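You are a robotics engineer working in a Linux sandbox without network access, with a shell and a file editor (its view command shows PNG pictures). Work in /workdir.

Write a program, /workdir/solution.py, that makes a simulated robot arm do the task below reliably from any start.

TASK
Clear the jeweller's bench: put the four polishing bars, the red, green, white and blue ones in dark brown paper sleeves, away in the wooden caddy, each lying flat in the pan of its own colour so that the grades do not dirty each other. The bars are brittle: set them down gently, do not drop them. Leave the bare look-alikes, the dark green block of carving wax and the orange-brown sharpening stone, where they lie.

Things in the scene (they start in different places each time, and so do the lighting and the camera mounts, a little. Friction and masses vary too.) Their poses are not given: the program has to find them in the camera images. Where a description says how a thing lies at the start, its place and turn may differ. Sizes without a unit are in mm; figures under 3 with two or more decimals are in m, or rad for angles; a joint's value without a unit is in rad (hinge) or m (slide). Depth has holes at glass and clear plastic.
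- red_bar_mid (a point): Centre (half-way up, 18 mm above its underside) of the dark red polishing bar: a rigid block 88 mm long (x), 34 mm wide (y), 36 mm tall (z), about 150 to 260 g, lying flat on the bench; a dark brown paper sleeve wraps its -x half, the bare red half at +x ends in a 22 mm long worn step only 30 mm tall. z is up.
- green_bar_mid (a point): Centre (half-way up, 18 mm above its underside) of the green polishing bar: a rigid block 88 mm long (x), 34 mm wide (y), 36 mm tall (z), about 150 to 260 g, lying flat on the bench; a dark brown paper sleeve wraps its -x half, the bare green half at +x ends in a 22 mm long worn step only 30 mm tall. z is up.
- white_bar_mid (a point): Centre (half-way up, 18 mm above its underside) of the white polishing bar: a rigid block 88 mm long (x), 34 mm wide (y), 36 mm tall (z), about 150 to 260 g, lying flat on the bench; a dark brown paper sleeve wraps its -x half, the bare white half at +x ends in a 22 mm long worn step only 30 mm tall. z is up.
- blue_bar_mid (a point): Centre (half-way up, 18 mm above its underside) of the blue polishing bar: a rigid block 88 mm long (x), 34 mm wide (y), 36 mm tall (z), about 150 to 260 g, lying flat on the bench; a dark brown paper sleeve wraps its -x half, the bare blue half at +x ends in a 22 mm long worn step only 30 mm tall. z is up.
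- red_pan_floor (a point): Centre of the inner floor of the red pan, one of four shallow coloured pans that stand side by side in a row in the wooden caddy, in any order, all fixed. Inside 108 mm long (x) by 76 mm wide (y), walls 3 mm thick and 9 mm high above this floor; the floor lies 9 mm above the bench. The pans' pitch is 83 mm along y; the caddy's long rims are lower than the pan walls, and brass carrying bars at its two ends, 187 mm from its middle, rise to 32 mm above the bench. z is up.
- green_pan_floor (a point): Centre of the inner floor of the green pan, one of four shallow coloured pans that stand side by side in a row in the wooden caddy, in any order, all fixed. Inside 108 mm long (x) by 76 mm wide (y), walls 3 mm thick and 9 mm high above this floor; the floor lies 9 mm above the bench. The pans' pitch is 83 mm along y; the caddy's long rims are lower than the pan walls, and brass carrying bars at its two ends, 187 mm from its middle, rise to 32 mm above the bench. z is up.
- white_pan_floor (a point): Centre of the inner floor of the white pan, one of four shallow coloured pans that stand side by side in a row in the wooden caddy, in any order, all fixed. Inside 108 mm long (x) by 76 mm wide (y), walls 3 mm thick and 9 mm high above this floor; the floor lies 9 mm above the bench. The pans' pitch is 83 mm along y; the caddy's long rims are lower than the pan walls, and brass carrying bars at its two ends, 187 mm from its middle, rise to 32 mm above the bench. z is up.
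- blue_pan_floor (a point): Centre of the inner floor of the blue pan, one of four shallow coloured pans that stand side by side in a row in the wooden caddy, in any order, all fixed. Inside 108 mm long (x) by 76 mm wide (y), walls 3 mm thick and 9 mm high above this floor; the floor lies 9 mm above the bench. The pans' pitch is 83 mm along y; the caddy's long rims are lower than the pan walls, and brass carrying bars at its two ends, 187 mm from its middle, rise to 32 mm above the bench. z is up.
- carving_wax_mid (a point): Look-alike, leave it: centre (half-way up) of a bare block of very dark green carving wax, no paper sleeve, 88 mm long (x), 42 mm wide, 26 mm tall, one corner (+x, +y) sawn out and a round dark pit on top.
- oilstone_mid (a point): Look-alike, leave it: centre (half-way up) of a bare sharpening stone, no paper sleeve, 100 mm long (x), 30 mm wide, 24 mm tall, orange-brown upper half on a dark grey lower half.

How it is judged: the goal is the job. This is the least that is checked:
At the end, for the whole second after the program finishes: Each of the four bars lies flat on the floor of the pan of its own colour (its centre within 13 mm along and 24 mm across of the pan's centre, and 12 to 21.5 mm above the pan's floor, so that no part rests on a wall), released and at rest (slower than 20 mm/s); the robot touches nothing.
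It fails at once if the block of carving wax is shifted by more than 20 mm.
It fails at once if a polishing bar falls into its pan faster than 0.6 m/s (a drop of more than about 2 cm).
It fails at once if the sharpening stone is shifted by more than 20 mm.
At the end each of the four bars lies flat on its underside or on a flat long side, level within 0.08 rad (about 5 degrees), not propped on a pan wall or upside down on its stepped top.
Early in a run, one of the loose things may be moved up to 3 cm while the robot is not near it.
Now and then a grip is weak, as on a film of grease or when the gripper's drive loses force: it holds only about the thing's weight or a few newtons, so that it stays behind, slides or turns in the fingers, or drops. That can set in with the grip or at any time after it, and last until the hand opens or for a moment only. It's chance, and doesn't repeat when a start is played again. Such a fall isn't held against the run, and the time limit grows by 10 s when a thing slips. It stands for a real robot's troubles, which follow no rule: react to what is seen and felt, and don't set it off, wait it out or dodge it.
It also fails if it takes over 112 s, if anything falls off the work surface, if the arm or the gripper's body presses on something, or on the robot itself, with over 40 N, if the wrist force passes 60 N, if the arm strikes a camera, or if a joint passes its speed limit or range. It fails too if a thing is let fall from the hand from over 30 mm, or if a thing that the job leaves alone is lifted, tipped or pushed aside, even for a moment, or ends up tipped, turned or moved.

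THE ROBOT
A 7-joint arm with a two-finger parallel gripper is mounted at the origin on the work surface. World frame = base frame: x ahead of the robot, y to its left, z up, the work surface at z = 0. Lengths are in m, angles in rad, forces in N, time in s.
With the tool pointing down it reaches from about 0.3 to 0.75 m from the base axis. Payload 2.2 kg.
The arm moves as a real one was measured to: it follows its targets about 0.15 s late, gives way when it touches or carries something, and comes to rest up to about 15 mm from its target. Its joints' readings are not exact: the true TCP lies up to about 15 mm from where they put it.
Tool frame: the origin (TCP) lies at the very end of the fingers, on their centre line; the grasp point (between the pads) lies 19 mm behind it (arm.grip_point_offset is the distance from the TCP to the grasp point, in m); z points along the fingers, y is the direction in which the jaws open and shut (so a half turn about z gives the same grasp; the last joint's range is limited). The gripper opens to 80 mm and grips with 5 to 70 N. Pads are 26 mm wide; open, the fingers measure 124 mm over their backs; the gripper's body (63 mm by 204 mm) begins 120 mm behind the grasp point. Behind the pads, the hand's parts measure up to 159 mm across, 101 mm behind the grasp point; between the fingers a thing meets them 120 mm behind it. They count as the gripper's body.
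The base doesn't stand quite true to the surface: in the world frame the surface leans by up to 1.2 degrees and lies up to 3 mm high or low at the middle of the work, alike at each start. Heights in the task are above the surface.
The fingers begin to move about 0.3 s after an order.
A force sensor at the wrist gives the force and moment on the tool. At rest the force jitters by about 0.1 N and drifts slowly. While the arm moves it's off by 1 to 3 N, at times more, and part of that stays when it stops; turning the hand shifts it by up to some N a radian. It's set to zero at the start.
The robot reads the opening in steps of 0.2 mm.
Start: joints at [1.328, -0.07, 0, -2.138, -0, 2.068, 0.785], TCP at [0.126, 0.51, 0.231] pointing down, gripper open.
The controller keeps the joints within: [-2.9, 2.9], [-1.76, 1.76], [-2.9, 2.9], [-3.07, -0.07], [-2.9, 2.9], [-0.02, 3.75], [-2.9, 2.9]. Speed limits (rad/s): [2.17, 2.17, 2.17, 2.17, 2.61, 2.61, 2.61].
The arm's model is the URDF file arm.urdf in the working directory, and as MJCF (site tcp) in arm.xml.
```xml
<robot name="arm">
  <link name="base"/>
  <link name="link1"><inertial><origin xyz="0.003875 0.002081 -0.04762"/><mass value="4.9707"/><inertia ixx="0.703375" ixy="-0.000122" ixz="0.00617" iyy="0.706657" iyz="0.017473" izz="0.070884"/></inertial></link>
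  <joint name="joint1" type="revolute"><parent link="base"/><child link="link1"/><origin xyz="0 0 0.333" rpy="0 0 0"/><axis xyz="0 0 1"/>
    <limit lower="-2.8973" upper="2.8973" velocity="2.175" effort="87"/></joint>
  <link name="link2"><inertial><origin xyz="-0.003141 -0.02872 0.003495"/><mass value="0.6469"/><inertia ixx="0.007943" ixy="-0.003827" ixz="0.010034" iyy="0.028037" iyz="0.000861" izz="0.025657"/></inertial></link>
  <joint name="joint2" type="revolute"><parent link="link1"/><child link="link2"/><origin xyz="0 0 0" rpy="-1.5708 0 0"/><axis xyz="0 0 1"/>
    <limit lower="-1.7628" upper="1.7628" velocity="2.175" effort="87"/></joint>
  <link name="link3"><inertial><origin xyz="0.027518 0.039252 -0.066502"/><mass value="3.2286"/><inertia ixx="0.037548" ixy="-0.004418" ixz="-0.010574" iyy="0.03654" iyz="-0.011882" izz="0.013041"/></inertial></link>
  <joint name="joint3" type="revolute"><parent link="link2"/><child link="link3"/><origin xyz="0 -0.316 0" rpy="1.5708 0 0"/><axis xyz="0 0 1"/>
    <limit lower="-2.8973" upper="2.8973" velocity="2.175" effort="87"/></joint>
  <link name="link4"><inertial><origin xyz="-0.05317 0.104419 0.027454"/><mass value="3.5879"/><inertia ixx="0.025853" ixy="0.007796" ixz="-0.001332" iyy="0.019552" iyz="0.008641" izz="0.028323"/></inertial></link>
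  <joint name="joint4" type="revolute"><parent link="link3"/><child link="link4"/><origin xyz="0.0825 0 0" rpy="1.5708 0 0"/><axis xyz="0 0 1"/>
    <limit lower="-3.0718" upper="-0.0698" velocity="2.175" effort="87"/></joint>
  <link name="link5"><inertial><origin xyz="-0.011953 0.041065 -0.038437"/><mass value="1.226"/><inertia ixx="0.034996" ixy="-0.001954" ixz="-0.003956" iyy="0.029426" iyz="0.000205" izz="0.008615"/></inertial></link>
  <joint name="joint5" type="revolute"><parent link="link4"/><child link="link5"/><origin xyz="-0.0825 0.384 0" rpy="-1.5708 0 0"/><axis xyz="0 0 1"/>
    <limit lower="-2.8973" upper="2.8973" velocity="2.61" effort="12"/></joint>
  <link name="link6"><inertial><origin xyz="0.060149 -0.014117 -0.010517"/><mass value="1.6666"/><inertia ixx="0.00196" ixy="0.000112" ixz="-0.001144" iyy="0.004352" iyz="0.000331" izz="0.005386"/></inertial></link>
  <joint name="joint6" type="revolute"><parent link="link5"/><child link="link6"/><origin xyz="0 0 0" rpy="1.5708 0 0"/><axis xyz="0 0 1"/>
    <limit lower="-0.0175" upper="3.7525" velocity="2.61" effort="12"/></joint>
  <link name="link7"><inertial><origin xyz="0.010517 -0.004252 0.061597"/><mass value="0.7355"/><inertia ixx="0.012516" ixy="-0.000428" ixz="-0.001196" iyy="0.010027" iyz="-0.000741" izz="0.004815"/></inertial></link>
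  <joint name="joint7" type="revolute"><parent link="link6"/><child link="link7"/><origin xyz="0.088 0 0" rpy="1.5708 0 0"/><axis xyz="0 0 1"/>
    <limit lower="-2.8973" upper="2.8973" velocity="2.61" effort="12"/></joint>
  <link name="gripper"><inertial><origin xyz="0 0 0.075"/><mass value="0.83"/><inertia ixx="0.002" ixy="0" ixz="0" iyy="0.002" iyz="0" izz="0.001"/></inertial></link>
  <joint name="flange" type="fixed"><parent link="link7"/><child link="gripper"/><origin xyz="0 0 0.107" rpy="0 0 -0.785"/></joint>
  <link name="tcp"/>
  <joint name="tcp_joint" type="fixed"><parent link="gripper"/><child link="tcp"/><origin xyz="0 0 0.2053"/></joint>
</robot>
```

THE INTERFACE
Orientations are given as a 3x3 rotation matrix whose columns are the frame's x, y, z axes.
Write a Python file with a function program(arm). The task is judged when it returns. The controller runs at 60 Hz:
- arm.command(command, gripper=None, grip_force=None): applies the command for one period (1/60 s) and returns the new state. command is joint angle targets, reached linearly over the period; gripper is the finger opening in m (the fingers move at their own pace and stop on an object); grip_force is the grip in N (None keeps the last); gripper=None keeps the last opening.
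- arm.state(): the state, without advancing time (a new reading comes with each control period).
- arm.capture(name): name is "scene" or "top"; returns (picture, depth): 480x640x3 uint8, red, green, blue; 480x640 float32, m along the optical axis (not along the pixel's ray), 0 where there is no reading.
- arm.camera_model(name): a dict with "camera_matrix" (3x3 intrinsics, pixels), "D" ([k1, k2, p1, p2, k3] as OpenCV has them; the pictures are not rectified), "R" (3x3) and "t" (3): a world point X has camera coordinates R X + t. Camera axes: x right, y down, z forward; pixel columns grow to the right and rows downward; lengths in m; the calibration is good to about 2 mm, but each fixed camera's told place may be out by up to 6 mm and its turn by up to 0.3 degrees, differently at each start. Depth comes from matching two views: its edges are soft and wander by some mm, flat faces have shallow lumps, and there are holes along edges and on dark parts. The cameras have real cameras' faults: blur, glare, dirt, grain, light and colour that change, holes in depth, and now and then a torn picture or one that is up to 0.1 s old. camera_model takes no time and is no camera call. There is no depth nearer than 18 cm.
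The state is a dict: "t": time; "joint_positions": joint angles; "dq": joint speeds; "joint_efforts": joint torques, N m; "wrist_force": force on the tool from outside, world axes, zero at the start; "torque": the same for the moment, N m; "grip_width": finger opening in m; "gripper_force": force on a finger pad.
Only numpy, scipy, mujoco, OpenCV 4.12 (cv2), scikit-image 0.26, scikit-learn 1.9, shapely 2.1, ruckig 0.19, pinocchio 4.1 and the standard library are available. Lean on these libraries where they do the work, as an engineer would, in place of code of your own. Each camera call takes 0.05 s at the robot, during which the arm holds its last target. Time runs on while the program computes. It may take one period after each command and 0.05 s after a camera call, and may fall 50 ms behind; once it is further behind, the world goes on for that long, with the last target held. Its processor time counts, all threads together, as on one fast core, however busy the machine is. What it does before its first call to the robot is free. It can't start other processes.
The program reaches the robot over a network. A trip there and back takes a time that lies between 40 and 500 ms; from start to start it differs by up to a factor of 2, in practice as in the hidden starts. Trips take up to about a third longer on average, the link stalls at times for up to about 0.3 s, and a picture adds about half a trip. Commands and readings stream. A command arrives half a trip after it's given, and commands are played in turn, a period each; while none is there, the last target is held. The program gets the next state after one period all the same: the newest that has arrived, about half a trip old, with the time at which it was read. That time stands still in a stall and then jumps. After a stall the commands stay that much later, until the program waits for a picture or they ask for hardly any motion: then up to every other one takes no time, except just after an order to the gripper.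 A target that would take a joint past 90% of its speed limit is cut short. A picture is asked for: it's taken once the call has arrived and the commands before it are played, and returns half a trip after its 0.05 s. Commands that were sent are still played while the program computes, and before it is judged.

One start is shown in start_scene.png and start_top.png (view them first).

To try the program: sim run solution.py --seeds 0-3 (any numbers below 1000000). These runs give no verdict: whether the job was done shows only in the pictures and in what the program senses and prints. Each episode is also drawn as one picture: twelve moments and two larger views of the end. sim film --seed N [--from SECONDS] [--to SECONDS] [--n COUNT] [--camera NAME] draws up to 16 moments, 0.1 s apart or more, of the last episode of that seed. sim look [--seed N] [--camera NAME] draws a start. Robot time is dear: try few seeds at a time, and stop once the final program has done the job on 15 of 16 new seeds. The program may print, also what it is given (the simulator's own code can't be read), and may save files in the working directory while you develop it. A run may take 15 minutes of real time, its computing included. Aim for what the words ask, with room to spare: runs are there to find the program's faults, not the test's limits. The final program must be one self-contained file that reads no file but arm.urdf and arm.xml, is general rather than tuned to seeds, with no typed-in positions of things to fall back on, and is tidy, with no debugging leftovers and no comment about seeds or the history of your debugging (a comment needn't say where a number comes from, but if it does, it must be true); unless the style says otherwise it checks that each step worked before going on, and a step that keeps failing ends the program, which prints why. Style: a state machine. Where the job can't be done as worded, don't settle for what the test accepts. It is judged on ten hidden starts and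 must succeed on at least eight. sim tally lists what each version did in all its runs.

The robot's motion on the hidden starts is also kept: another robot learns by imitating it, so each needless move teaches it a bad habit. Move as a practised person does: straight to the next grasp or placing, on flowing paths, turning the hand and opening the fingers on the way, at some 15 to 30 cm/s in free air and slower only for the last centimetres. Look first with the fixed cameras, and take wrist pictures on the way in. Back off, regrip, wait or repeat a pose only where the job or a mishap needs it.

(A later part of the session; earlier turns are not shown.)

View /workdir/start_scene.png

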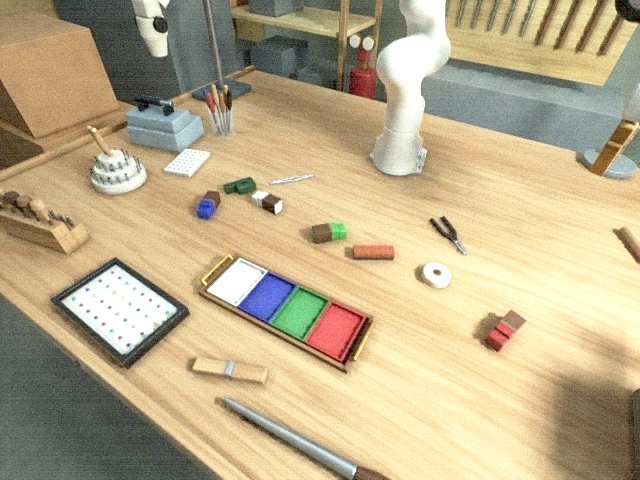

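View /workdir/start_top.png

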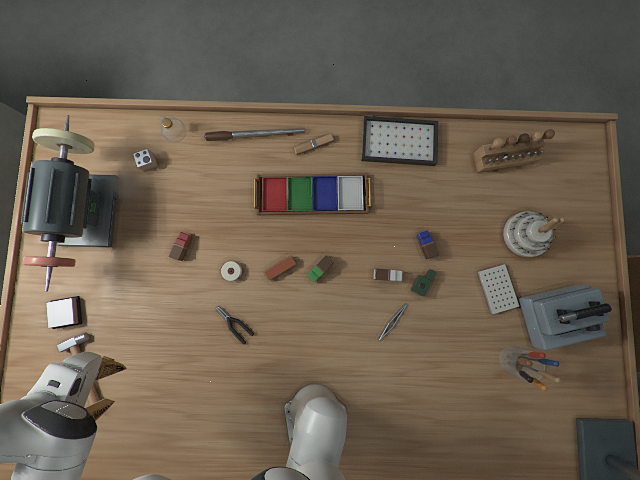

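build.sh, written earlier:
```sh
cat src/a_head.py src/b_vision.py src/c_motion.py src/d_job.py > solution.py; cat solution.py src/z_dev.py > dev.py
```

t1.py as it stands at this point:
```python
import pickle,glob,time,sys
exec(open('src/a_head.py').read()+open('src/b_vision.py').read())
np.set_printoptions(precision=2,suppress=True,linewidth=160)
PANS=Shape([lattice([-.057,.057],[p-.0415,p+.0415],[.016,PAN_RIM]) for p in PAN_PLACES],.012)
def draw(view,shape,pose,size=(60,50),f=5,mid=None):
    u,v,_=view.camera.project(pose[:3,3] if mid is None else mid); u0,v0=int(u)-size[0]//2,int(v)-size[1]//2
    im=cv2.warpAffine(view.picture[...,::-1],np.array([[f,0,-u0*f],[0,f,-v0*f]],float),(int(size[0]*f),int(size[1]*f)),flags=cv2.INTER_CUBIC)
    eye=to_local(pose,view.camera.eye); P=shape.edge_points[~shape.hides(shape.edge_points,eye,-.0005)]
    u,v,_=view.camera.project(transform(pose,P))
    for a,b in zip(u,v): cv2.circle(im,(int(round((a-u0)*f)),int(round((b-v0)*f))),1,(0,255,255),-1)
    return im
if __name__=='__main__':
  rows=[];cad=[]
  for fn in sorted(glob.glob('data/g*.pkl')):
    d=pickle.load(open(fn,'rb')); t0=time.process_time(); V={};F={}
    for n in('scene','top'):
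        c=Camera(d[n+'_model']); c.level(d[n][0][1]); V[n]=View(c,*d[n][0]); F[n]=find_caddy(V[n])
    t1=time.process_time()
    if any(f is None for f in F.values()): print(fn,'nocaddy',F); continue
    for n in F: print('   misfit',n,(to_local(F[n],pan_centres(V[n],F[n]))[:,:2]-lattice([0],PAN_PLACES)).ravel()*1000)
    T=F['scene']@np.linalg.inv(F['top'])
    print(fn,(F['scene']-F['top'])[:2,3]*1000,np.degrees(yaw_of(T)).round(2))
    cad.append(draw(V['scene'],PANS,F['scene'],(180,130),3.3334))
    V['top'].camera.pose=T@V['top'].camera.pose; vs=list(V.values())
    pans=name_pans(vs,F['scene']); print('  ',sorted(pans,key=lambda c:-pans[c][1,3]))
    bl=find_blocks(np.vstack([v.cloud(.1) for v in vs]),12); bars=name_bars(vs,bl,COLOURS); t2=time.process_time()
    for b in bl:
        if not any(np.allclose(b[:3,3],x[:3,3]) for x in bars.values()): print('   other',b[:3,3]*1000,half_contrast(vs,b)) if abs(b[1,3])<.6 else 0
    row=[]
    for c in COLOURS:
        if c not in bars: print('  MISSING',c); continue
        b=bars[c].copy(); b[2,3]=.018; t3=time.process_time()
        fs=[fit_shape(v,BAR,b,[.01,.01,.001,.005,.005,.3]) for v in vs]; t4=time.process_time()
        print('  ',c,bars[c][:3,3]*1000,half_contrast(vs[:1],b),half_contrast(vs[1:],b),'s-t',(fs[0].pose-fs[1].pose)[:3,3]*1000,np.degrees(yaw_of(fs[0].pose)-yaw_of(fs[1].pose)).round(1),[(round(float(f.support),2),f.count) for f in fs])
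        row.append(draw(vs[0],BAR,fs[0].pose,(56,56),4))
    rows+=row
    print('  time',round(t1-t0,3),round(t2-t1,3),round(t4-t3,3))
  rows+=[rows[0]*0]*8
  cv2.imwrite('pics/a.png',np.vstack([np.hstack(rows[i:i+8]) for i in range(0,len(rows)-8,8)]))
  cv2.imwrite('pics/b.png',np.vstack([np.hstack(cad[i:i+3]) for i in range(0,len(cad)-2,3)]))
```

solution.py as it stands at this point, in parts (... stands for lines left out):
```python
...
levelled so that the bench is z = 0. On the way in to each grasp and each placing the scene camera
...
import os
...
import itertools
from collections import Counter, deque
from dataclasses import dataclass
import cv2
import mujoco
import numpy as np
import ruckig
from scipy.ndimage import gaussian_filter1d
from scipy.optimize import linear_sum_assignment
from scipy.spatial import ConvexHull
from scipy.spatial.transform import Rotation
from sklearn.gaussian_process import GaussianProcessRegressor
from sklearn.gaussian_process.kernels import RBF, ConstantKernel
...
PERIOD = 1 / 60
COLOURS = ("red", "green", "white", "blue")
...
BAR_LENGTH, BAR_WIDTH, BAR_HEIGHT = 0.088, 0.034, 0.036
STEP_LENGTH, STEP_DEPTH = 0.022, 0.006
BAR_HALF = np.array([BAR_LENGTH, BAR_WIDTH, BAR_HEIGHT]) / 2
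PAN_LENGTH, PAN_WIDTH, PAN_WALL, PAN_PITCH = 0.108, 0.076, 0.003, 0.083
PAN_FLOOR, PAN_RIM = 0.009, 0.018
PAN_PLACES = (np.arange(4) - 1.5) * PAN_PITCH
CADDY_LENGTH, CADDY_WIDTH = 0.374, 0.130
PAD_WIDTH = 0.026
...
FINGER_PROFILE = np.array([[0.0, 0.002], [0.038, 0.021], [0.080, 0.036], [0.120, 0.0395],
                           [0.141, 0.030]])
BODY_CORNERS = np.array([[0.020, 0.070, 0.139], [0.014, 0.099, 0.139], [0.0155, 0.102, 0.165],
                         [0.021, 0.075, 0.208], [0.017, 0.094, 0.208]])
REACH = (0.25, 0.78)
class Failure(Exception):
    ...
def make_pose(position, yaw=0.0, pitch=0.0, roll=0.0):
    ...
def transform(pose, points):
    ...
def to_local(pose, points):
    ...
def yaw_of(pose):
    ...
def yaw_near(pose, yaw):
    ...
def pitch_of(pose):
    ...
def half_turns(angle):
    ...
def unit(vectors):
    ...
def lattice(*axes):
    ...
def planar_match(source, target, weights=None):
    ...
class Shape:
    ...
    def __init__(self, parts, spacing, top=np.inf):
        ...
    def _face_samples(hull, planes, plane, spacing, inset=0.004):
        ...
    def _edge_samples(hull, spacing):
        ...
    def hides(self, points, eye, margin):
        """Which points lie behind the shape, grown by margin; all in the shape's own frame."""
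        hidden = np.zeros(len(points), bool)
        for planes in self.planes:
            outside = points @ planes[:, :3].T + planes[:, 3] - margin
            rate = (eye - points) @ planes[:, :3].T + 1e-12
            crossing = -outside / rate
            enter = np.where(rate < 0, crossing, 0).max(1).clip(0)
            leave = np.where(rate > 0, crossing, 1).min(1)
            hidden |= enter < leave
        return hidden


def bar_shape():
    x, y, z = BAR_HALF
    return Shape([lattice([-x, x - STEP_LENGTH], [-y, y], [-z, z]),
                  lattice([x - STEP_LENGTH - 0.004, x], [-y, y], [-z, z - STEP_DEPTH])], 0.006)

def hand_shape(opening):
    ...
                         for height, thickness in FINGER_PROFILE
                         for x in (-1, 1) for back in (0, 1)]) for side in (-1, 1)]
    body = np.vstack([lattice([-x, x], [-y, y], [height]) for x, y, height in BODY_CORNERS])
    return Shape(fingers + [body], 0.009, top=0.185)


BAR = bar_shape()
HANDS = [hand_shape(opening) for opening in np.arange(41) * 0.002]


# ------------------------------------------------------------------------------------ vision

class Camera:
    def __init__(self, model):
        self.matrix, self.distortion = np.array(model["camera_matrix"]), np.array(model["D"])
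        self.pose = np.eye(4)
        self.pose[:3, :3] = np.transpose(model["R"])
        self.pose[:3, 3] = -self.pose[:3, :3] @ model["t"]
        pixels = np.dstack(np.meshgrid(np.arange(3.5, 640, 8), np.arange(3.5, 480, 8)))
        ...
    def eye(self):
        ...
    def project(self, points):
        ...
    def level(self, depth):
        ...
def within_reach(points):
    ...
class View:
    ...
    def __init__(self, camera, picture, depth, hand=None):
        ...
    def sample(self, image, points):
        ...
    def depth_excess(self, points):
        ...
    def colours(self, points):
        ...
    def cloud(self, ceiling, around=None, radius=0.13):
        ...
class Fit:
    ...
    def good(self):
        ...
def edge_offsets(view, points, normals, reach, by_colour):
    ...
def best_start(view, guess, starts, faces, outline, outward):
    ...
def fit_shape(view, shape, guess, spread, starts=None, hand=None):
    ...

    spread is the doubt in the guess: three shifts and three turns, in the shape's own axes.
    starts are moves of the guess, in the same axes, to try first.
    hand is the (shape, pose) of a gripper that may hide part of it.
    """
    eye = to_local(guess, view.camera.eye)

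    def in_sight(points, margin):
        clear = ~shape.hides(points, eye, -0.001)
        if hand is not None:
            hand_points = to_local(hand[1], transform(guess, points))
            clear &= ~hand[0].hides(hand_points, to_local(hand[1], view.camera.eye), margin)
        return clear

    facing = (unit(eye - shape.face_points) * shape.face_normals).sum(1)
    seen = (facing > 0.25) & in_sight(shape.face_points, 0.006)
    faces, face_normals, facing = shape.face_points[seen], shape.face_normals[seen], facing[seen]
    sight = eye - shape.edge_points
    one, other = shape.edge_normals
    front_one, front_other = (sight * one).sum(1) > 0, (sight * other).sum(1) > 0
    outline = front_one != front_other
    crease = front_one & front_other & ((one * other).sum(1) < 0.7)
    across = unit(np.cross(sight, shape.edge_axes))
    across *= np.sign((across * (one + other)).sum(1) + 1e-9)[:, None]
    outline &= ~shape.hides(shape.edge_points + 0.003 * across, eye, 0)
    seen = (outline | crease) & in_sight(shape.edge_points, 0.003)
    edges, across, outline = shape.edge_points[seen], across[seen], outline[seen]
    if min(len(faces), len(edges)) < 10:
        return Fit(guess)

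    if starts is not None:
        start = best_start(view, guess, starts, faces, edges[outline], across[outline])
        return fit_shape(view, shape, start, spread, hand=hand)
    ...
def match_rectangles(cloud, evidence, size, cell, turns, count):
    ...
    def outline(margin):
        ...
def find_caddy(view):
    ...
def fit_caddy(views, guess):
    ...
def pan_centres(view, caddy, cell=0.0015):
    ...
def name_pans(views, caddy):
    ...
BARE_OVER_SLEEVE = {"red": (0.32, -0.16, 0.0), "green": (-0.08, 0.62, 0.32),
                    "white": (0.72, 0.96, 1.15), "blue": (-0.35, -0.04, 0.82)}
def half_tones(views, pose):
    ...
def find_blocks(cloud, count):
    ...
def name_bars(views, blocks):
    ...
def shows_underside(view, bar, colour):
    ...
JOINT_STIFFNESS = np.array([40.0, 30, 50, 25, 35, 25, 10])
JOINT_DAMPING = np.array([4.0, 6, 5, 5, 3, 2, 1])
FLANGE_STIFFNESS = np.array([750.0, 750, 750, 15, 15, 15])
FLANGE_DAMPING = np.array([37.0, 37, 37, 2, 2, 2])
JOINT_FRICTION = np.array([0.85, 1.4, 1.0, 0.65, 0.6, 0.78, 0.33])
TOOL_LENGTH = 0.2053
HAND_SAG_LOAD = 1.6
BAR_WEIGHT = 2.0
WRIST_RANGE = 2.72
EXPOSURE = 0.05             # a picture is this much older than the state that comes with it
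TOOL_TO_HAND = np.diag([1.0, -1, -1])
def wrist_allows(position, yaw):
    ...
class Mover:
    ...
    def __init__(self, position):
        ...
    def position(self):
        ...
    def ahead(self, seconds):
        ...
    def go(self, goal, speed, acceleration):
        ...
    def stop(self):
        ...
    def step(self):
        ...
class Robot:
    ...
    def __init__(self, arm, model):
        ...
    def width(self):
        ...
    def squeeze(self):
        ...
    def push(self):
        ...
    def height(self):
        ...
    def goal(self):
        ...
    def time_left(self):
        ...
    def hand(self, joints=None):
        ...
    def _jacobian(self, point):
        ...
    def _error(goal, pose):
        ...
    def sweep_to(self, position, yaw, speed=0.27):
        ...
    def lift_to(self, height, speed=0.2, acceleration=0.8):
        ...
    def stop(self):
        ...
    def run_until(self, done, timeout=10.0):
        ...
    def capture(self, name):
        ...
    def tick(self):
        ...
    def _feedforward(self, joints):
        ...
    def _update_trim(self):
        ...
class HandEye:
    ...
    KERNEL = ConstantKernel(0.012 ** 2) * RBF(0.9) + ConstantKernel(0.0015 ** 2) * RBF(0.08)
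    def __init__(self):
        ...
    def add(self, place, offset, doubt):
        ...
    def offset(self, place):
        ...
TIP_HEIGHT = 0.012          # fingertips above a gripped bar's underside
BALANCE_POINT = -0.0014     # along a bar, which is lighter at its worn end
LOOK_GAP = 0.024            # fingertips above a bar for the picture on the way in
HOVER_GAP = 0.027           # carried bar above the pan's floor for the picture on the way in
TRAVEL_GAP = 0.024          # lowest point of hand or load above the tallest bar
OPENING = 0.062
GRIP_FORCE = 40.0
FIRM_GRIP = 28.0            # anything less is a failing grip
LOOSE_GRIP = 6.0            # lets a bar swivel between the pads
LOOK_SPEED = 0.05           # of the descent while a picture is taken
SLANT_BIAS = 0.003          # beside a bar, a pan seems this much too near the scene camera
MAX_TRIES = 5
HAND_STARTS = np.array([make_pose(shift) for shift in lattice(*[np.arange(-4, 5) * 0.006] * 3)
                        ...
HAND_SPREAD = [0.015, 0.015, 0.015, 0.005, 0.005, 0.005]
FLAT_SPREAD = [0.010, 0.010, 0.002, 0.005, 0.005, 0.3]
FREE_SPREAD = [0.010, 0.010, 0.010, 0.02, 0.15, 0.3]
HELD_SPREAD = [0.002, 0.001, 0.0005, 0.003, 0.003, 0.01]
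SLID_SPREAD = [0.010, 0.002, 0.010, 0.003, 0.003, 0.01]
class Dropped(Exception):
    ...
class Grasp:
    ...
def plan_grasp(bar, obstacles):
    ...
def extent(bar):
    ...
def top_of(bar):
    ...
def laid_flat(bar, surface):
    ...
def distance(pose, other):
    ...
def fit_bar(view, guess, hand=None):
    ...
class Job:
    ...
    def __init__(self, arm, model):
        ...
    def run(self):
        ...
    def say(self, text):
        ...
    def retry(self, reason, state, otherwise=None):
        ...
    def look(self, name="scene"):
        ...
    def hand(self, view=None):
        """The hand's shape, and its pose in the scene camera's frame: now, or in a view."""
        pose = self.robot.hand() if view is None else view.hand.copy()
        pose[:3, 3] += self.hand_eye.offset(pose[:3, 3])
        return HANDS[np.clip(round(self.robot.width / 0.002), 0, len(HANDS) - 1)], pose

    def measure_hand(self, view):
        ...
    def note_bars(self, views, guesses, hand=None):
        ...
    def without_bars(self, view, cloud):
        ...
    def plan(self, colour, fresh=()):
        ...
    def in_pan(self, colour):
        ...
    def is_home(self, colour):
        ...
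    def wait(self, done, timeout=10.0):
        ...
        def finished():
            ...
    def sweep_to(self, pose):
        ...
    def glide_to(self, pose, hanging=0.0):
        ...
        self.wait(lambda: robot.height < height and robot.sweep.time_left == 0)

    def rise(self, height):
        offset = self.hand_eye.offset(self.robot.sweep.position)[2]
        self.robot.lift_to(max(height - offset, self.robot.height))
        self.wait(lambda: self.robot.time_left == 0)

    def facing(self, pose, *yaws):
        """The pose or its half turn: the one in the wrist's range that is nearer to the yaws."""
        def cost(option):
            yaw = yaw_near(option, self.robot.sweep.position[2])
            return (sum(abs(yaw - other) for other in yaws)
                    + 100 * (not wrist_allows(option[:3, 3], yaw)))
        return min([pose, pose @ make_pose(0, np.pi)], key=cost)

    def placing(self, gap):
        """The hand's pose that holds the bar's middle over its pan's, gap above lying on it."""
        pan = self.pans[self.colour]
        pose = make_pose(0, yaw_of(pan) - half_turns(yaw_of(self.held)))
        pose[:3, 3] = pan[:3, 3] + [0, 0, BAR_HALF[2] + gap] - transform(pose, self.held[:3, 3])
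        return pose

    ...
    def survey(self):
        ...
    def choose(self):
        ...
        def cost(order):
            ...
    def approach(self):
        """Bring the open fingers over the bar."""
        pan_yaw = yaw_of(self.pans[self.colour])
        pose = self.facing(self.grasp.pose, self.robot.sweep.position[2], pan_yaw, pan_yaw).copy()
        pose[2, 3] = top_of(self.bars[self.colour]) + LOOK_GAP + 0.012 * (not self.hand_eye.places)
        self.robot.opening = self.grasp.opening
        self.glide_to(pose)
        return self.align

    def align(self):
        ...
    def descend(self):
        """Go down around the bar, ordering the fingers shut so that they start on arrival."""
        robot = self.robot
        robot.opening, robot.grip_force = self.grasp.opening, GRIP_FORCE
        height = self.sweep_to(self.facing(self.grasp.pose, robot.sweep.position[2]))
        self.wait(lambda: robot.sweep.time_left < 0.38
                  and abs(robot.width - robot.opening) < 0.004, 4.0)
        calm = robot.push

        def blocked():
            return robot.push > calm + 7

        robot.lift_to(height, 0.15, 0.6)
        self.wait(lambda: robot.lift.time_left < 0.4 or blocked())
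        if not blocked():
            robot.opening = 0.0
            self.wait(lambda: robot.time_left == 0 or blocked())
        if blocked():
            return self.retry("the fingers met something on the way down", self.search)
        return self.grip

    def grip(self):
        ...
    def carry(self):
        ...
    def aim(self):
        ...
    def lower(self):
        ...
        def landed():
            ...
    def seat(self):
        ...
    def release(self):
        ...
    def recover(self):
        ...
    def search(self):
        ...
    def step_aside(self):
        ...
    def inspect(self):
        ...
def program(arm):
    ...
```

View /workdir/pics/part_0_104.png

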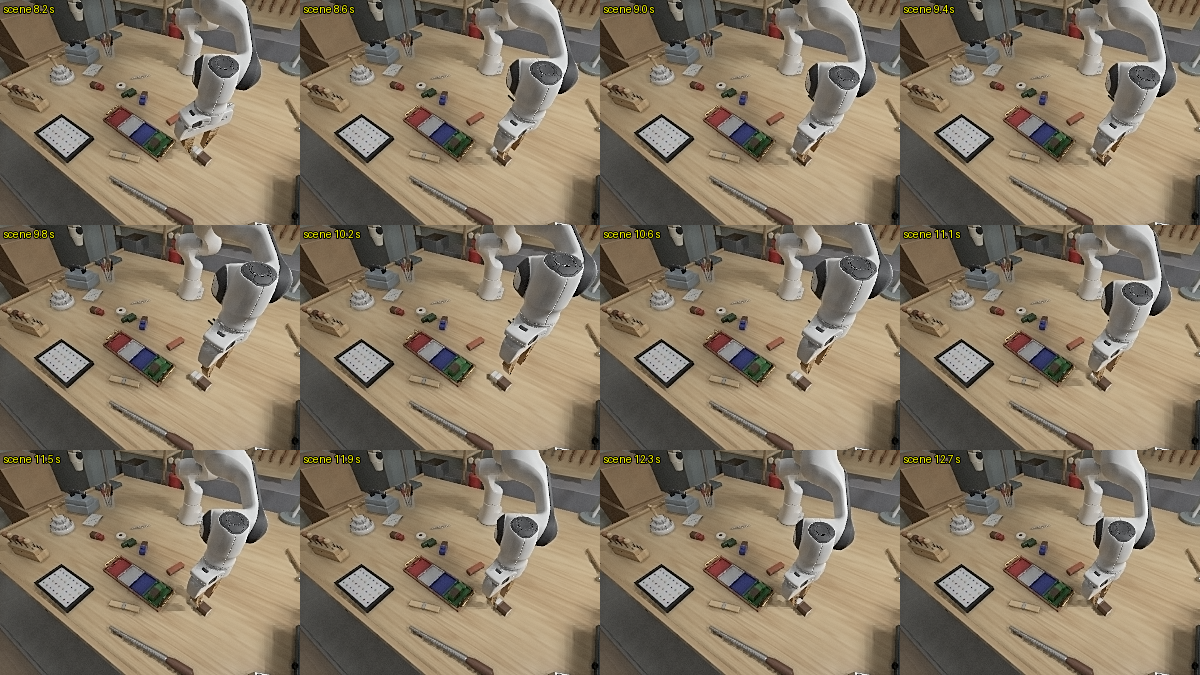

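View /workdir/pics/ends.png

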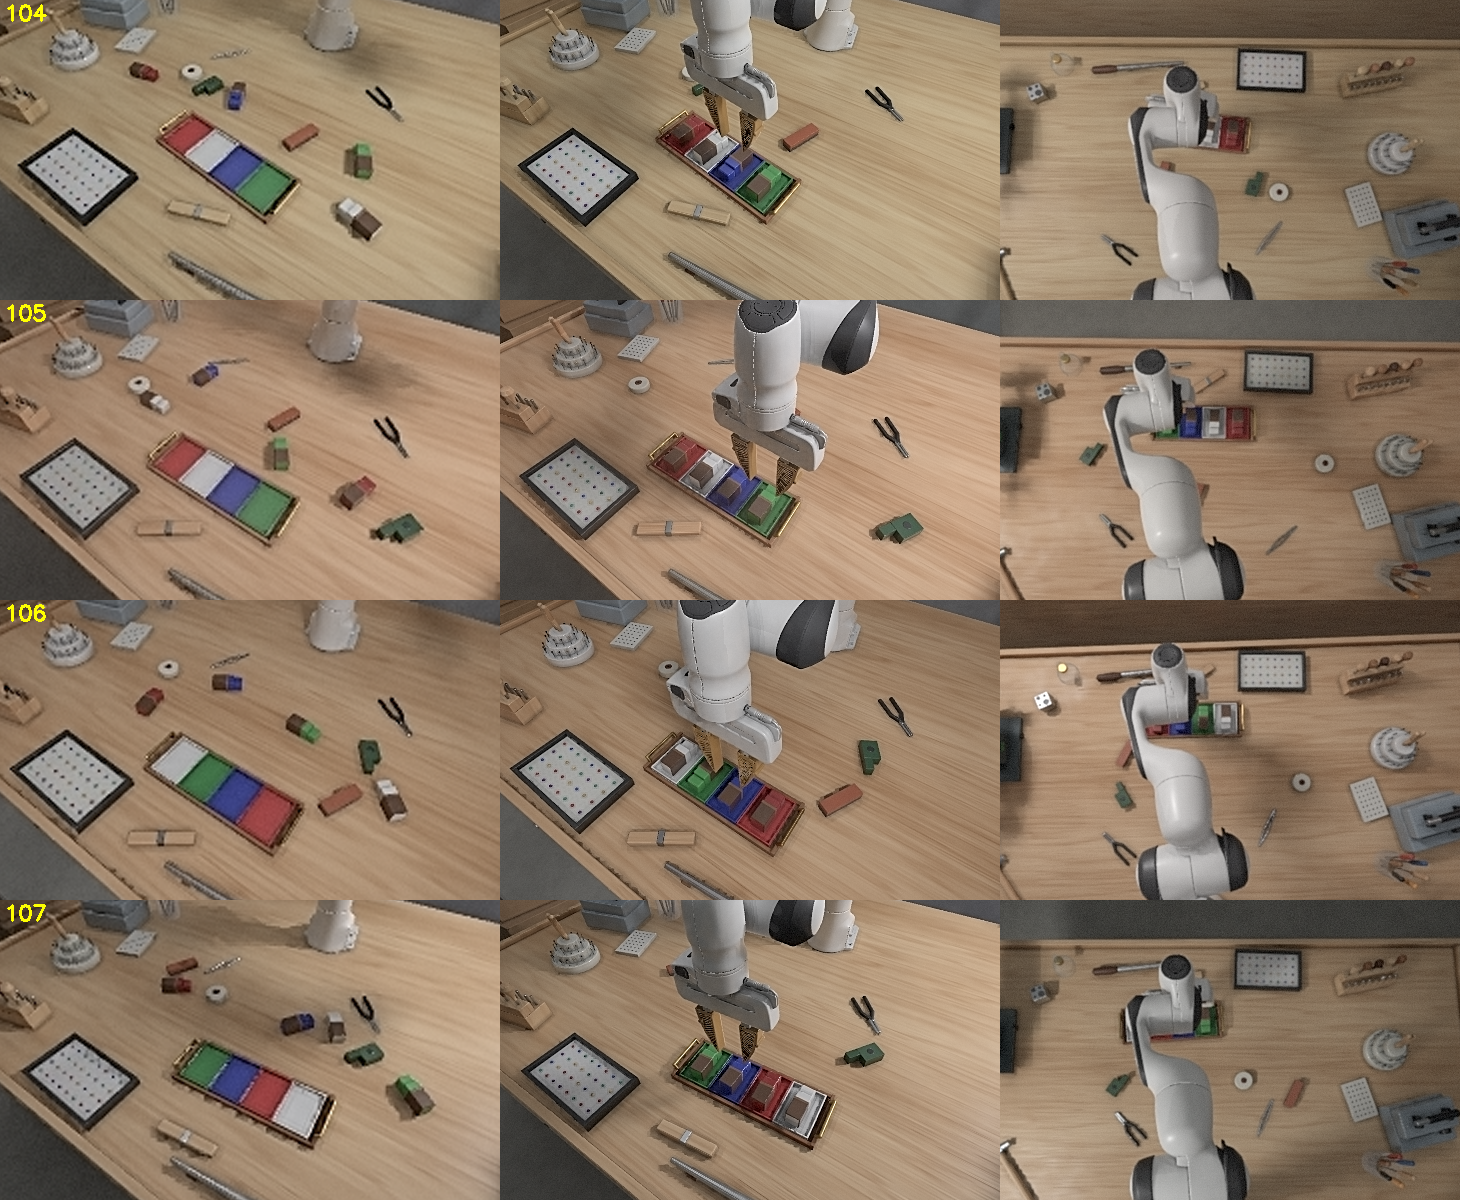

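```bash
cd /workdir && cat > vis.py <<'E'
import pickle,glob,os,time,numpy as np
from solution import *
np.set_printoptions(linewidth=200,suppress=True,precision=3)
def cnt(shape,pose,eye,hand=None):
    e=to_local(pose,eye); P=shape.face_points
    s=((unit(e-P)*shape.face_normals).sum(1)>0.25)&~shape.hides(P,e,-0.001)
    if hand: s&=~hand[0].hides(to_local(hand[1],transform(pose,P)),to_local(hand[1],eye),0.006)
    return s.sum()
if __name__=='__main__':
    R=[];B=[]
    for d in sorted(glob.glob('data/r*'),key=os.path.getmtime)[-18:]:
        if not os.path.exists(d+'/log.pkl'): continue
        L=pickle.load(open(d+'/log.pkl','rb')); last=None
        for f in L['fits']:
            if len(f)<8: continue
            k,cp,kind,g,p,sup,c,mis=f
            if kind!='bar':
                last=(k,HANDS[kind],p); R.append((cnt(HANDS[kind],p,cp[:3,3]),c,sup,kind,*p[:3,3]))
            elif last and last[0]==k and last[1] is not None and last[2][2,3]>0.05 and p[2,3]<0.022 and sup>.5:
                B.append((cnt(BAR,p,cp[:3,3],last[1:]),c,sup,*p[:3,3]))
    R=np.array(R); print(len(R)); print(R[R[:,1].argsort()][:14]); print(np.percentile(R[:,1]/R[:,0],[1,10,50]))
    B=np.array(B); print(len(B)); print(B[B[:,1].argsort()][:10]); print(np.percentile(B[:,1]/B[:,0],[1,10,50]))
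    eye=np.array([.99,.33,.65])
    for pos in [(.62,.3),(.55,.33),(.5,.3),(.5,.15),(.45,0),(.45,-.2)]:
        print(pos); a=np.arctan2(*(eye[:2]-pos)[::-1])+np.pi/2
        for z in (.06,.09):
            print('  hand',[int(cnt(HANDS[31],make_pose([*pos,z],a+y),eye)) for y in np.radians(np.arange(0,91,7.5))])
            print('  bar ',[int(cnt(BAR,make_pose([*pos,.018],a+y),eye,(HANDS[31],make_pose([*pos,z],a+y)))) for y in np.radians(np.arange(0,91,7.5))])
    t=time.time(); cnt(BAR,make_pose([*pos,.018]),eye,(HANDS[31],make_pose([*pos,z]))); cnt(HANDS[31],make_pose([*pos,z],a),eye); print(time.time()-t)
E
python vis.py
```

```text
240
[[15.    11.     0.909 31.     0.62   0.295  0.049]
 [16.    13.     0.846 31.     0.619  0.294  0.059]
 [33.    29.     0.897 31.     0.502  0.158  0.062]
 [38.    30.     0.867 31.     0.462 -0.328  0.06 ]
 [34.    31.     0.903 31.     0.465  0.24   0.072]
 [34.    32.     0.969 31.     0.492  0.364  0.075]
 [33.    33.     0.939 31.     0.47   0.245  0.063]
 [34.    33.     0.939 31.     0.583  0.372  0.07 ]
 [39.    34.     0.941 31.     0.564 -0.432  0.065]
 [39.    34.     0.941 31.     0.431  0.219  0.065]
 [38.    34.     0.853 31.     0.427  0.081  0.066]
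 [38.    36.     0.972 31.     0.466  0.502  0.07 ]
 [39.    37.     0.757 28.     0.485 -0.23   0.059]
 [56.    43.     0.93  31.     0.486  0.042  0.067]]
[0.751 0.806 0.875]
165
[[ 35.     38.      0.921   0.528   0.322   0.019]
 [ 61.     43.      0.605   0.494   0.299   0.018]
 [ 84.     52.      0.769   0.481   0.477   0.019]
 [ 83.     53.      0.736   0.643  -0.314   0.019]
 [108.     55.      0.527   0.456  -0.364   0.017]
 [ 74.     55.      0.636   0.5     0.418   0.018]
 [ 86.     57.      0.632   0.351   0.316   0.018]
 [ 86.     57.      0.632   0.434   0.2     0.019]
 [ 96.     59.      0.678   0.34    0.256   0.018]
 [ 88.     61.      0.77    0.574   0.27    0.019]]
[0.607 0.757 0.975]
(0.62, 0.3)
  hand [16, 16, 19, 39, 169, 170, 175, 178, 178, 172, 161, 161, 161]
  bar  [62, 60, 58, 60, 60, 79, 88, 97, 75, 81, 85, 85, 85]
  hand [17, 17, 21, 39, 169, 170, 176, 178, 179, 173, 161, 161, 161]
  bar  [88, 87, 85, 87, 88, 106, 116, 114, 75, 81, 85, 85, 85]
(0.55, 0.33)
  hand [33, 33, 38, 56, 170, 184, 191, 179, 179, 173, 161, 161, 161]
  bar  [76, 72, 66, 68, 72, 97, 93, 99, 109, 81, 85, 85, 85]
  hand [33, 33, 51, 93, 171, 188, 192, 183, 179, 173, 161, 161, 161]
  bar  [96, 96, 96, 94, 94, 120, 120, 124, 126, 81, 85, 85, 85]
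(0.5, 0.3)
  hand [33, 33, 53, 119, 171, 189, 192, 183, 179, 179, 161, 161, 161]
  bar  [78, 73, 71, 73, 99, 101, 101, 103, 112, 81, 80, 80, 80]
  hand [34, 34, 54, 143, 187, 189, 192, 189, 179, 180, 161, 161, 161]
  bar  [102, 103, 101, 99, 125, 123, 124, 124, 131, 81, 80, 80, 80]
(0.5, 0.15)
  hand [34, 34, 54, 146, 187, 189, 192, 192, 179, 180, 161, 161, 161]
  bar  [78, 74, 73, 73, 103, 104, 105, 105, 113, 77, 80, 80, 80]
  hand [38, 37, 56, 174, 187, 190, 192, 192, 180, 180, 161, 161, 161]
  bar  [102, 103, 103, 102, 127, 125, 127, 128, 131, 77, 80, 80, 80]
(0.45, 0)
  hand [38, 39, 61, 190, 191, 206, 192, 193, 184, 180, 161, 161, 161]
  bar  [84, 83, 79, 79, 108, 108, 111, 111, 116, 115, 79, 80, 80]
  hand [38, 39, 62, 191, 196, 207, 205, 193, 184, 180, 162, 161, 161]
  bar  [114, 114, 114, 111, 137, 134, 133, 128, 132, 120, 80, 80, 80]
(0.45, -0.2)
  hand [38, 39, 62, 195, 196, 211, 208, 193, 193, 180, 164, 161, 161]
  bar  [84, 86, 82, 105, 111, 111, 115, 117, 120, 123, 79, 80, 80]
  hand [38, 39, 63, 195, 200, 212, 208, 193, 193, 180, 167, 161, 161]
  bar  [114, 114, 114, 135, 139, 139, 132, 132, 134, 134, 80, 80, 80]
0.0027031898498535156
```

```bash
cd /workdir && python - <<'E'
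def sub(p,old,new):
    s=open(p).read(); assert s.count(old)==1,(p,old); open(p,'w').write(s.replace(old,new))
sub('src/a_head.py','''        return hidden

''','''        return hidden

    def facing(self, eye):
        """How squarely each face sample is seen from eye; 0 if it is hidden or only grazed."""
        cosine = (unit(eye - self.face_points) * self.face_normals).sum(1)
        return cosine * ((cosine > 0.25) & ~self.hides(self.face_points, eye, -0.001))

''')
sub('src/b_vision.py','''    def in_sight(points, margin):
        clear = ~shape.hides(points, eye, -0.001)
        if hand is not None:
            hand_points = to_local(hand[1], transform(guess, points))
            clear &= ~hand[0].hides(hand_points, to_local(hand[1], view.camera.eye), margin)
        return clear

    facing = (unit(eye - shape.face_points) * shape.face_normals).sum(1)
    seen = (facing > 0.25) & in_sight(shape.face_points, 0.006)
''','''    def clear_of_hand(points, margin):
        if hand is None:
            return True
        points = to_local(hand[1], transform(guess, points))
        return ~hand[0].hides(points, to_local(hand[1], view.camera.eye), margin)

    facing = shape.facing(eye)
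    seen = (facing > 0) & clear_of_hand(shape.face_points, 0.006)
''')
sub('src/b_vision.py','''    seen = (outline | crease) & in_sight(shape.edge_points, 0.003)
''','''    seen = ((outline | crease) & ~shape.hides(shape.edge_points, eye, -0.001)
            & clear_of_hand(shape.edge_points, 0.003))
''')
sub('src/d_job.py','''    def placing(self, gap):''','''    def viewpoint(self, pose):
        """The pose; or, if the camera would see the hand edge-on there, one higher and turned."""
        now = self.robot.sweep.position[2]
        back = np.copysign(1, now - yaw_near(pose, now))
        shape, eye = hand_at(self.grasp.opening), self.cameras["scene"].eye
        if np.count_nonzero(shape.facing(to_local(pose, eye))) > 30:
            return pose
        for turn in back * np.array([0.25, 0.4, -0.25, 0.55, -0.4, 0.7, -0.55]):
            option = pose @ make_pose([0, 0, 0.02], turn)
            if (wrist_allows(option[:3, 3], yaw_near(option, now))
                    and np.count_nonzero(shape.facing(to_local(option, eye))) > 80):
                return option
        return pose

    def placing(self, gap):''')
sub('src/d_job.py','''        self.glide_to(pose)
''','''        self.glide_to(self.viewpoint(pose))
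''')
sub('src/d_job.py','''        return HANDS[np.clip(round(self.robot.width / 0.002), 0, len(HANDS) - 1)], pose
''','''        return hand_at(self.robot.width), pose
''')
sub('src/a_head.py','''HANDS = [hand_shape(opening) for opening in np.arange(41) * 0.002]
''','''HANDS = [hand_shape(opening) for opening in np.arange(41) * 0.002]


def hand_at(opening):
    return HANDS[np.clip(round(opening / 0.002), 0, len(HANDS) - 1)]
''')
s=open('src/d_job.py').read().replace('self.facing(','self.way_round(').replace('def facing(self, pose','def way_round(self, pose')
s=s.replace('''        pose = self.way_round(self.grasp.pose, self.robot.sweep.position[2], pan_yaw, pan_yaw).copy()
''','''        yaws = self.robot.sweep.position[2], pan_yaw, pan_yaw
        pose = self.way_round(self.grasp.pose, *yaws).copy()
''')
open('src/d_job.py','w').write(s)
E
sh build.sh; awk 'length>100' solution.py
python - <<'E'
import sys; sys.path.insert(0,'/workdir')
from solution import *
from types import SimpleNamespace as N
rng=np.random.default_rng(0); n=bad=turned=0; T=[]
for i in range(3000):
    eye=np.array([.99,.33,.65])+rng.normal(0,.02,3); p=np.r_[rng.uniform(.45,.68),rng.uniform(.15,.48),.06]
    if np.hypot(*p[:2])>.75: continue
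    j=Job.__new__(Job); j.robot=N(sweep=N(position=[0,0,rng.uniform(-.3,1.4)])); j.grasp=N(opening=rng.choice([.062,.062,.051,.043])); j.cameras={'scene':N(eye=eye)}
    pose=j.way_round(make_pose(p,rng.uniform(-3.14,3.14)),j.robot.sweep.position[2],0,0); v=j.viewpoint(pose); n+=1
    c=np.count_nonzero(hand_at(j.grasp.opening).facing(to_local(v,eye))); bad+=c<=30
    if v is not pose: T.append(round(abs(yaw_of(np.linalg.inv(pose)@v)),2))
print(n,bad,Counter(T))
E
sim run dev.py --seeds 104,41
```

```text
2694 1 Counter({np.float64(0.25): 105, np.float64(0.4): 66, np.float64(0.55): 55, np.float64(0.7): 11})
seed 104: ran (31.39 s, 0.22 s of it while the program computed)
  peaks (forces smoothed over 0.04 s; joint_speed as a share of its limit): {'wrist_N': 5.67, 'joint_speed': 0.44}
  printed:
      6.9 s  green: set down
      8.7 s  white: the bar has moved by 22 mm
     13.8 s  white: set down
     20.7 s  red: set down
     26.8 s  blue: set down
     27.8 s  red: in its pan: -0.8 mm along, +1.7 across, 17.2 up, 8.6 clear of the walls
     27.8 s  green: in its pan: +1.5 mm along, +1.1 across, 18.1 up, 7.6 clear of the walls
     27.8 s  white: in its pan: +3.0 mm along, +1.8 across, 17.3 up, 6.1 clear of the walls
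     27.8 s  blue: in its pan: -0.1 mm along, +0.7 across, 18.6 up, 9.5 clear of the walls
    data/r22815330
seed 41: ran (31.48 s, 0.21 s of it while the program computed)
  peaks (forces smoothed over 0.04 s; joint_speed as a share of its limit): {'wrist_N': 6.38, 'joint_speed': 0.73}
  printed:
      7.3 s  white: set down
     13.5 s  blue: set down
     19.7 s  red: set down
     21.4 s  green: the bar has moved by 27 mm
     26.6 s  green: set down
     27.6 s  red: in its pan: -1.2 mm along, +0.5 across, 17.3 up, 8.4 clear of the walls
     27.6 s  green: in its pan: +0.6 mm along, +2.7 across, 17.0 up, 8.8 clear of the walls
     27.6 s  white: in its pan: +0.9 mm along, +0.5 across, 17.2 up, 8.5 clear of the walls
     27.6 s  blue: in its pan: +0.4 mm along, +0.9 across, 18.4 up, 8.9 clear of the walls
    data/r22810453
seed 41 drawn, picture: /workdir/pics/film_45_41.png
seed 104 drawn, picture: /workdir/pics/film_45_104.png
2 run
```

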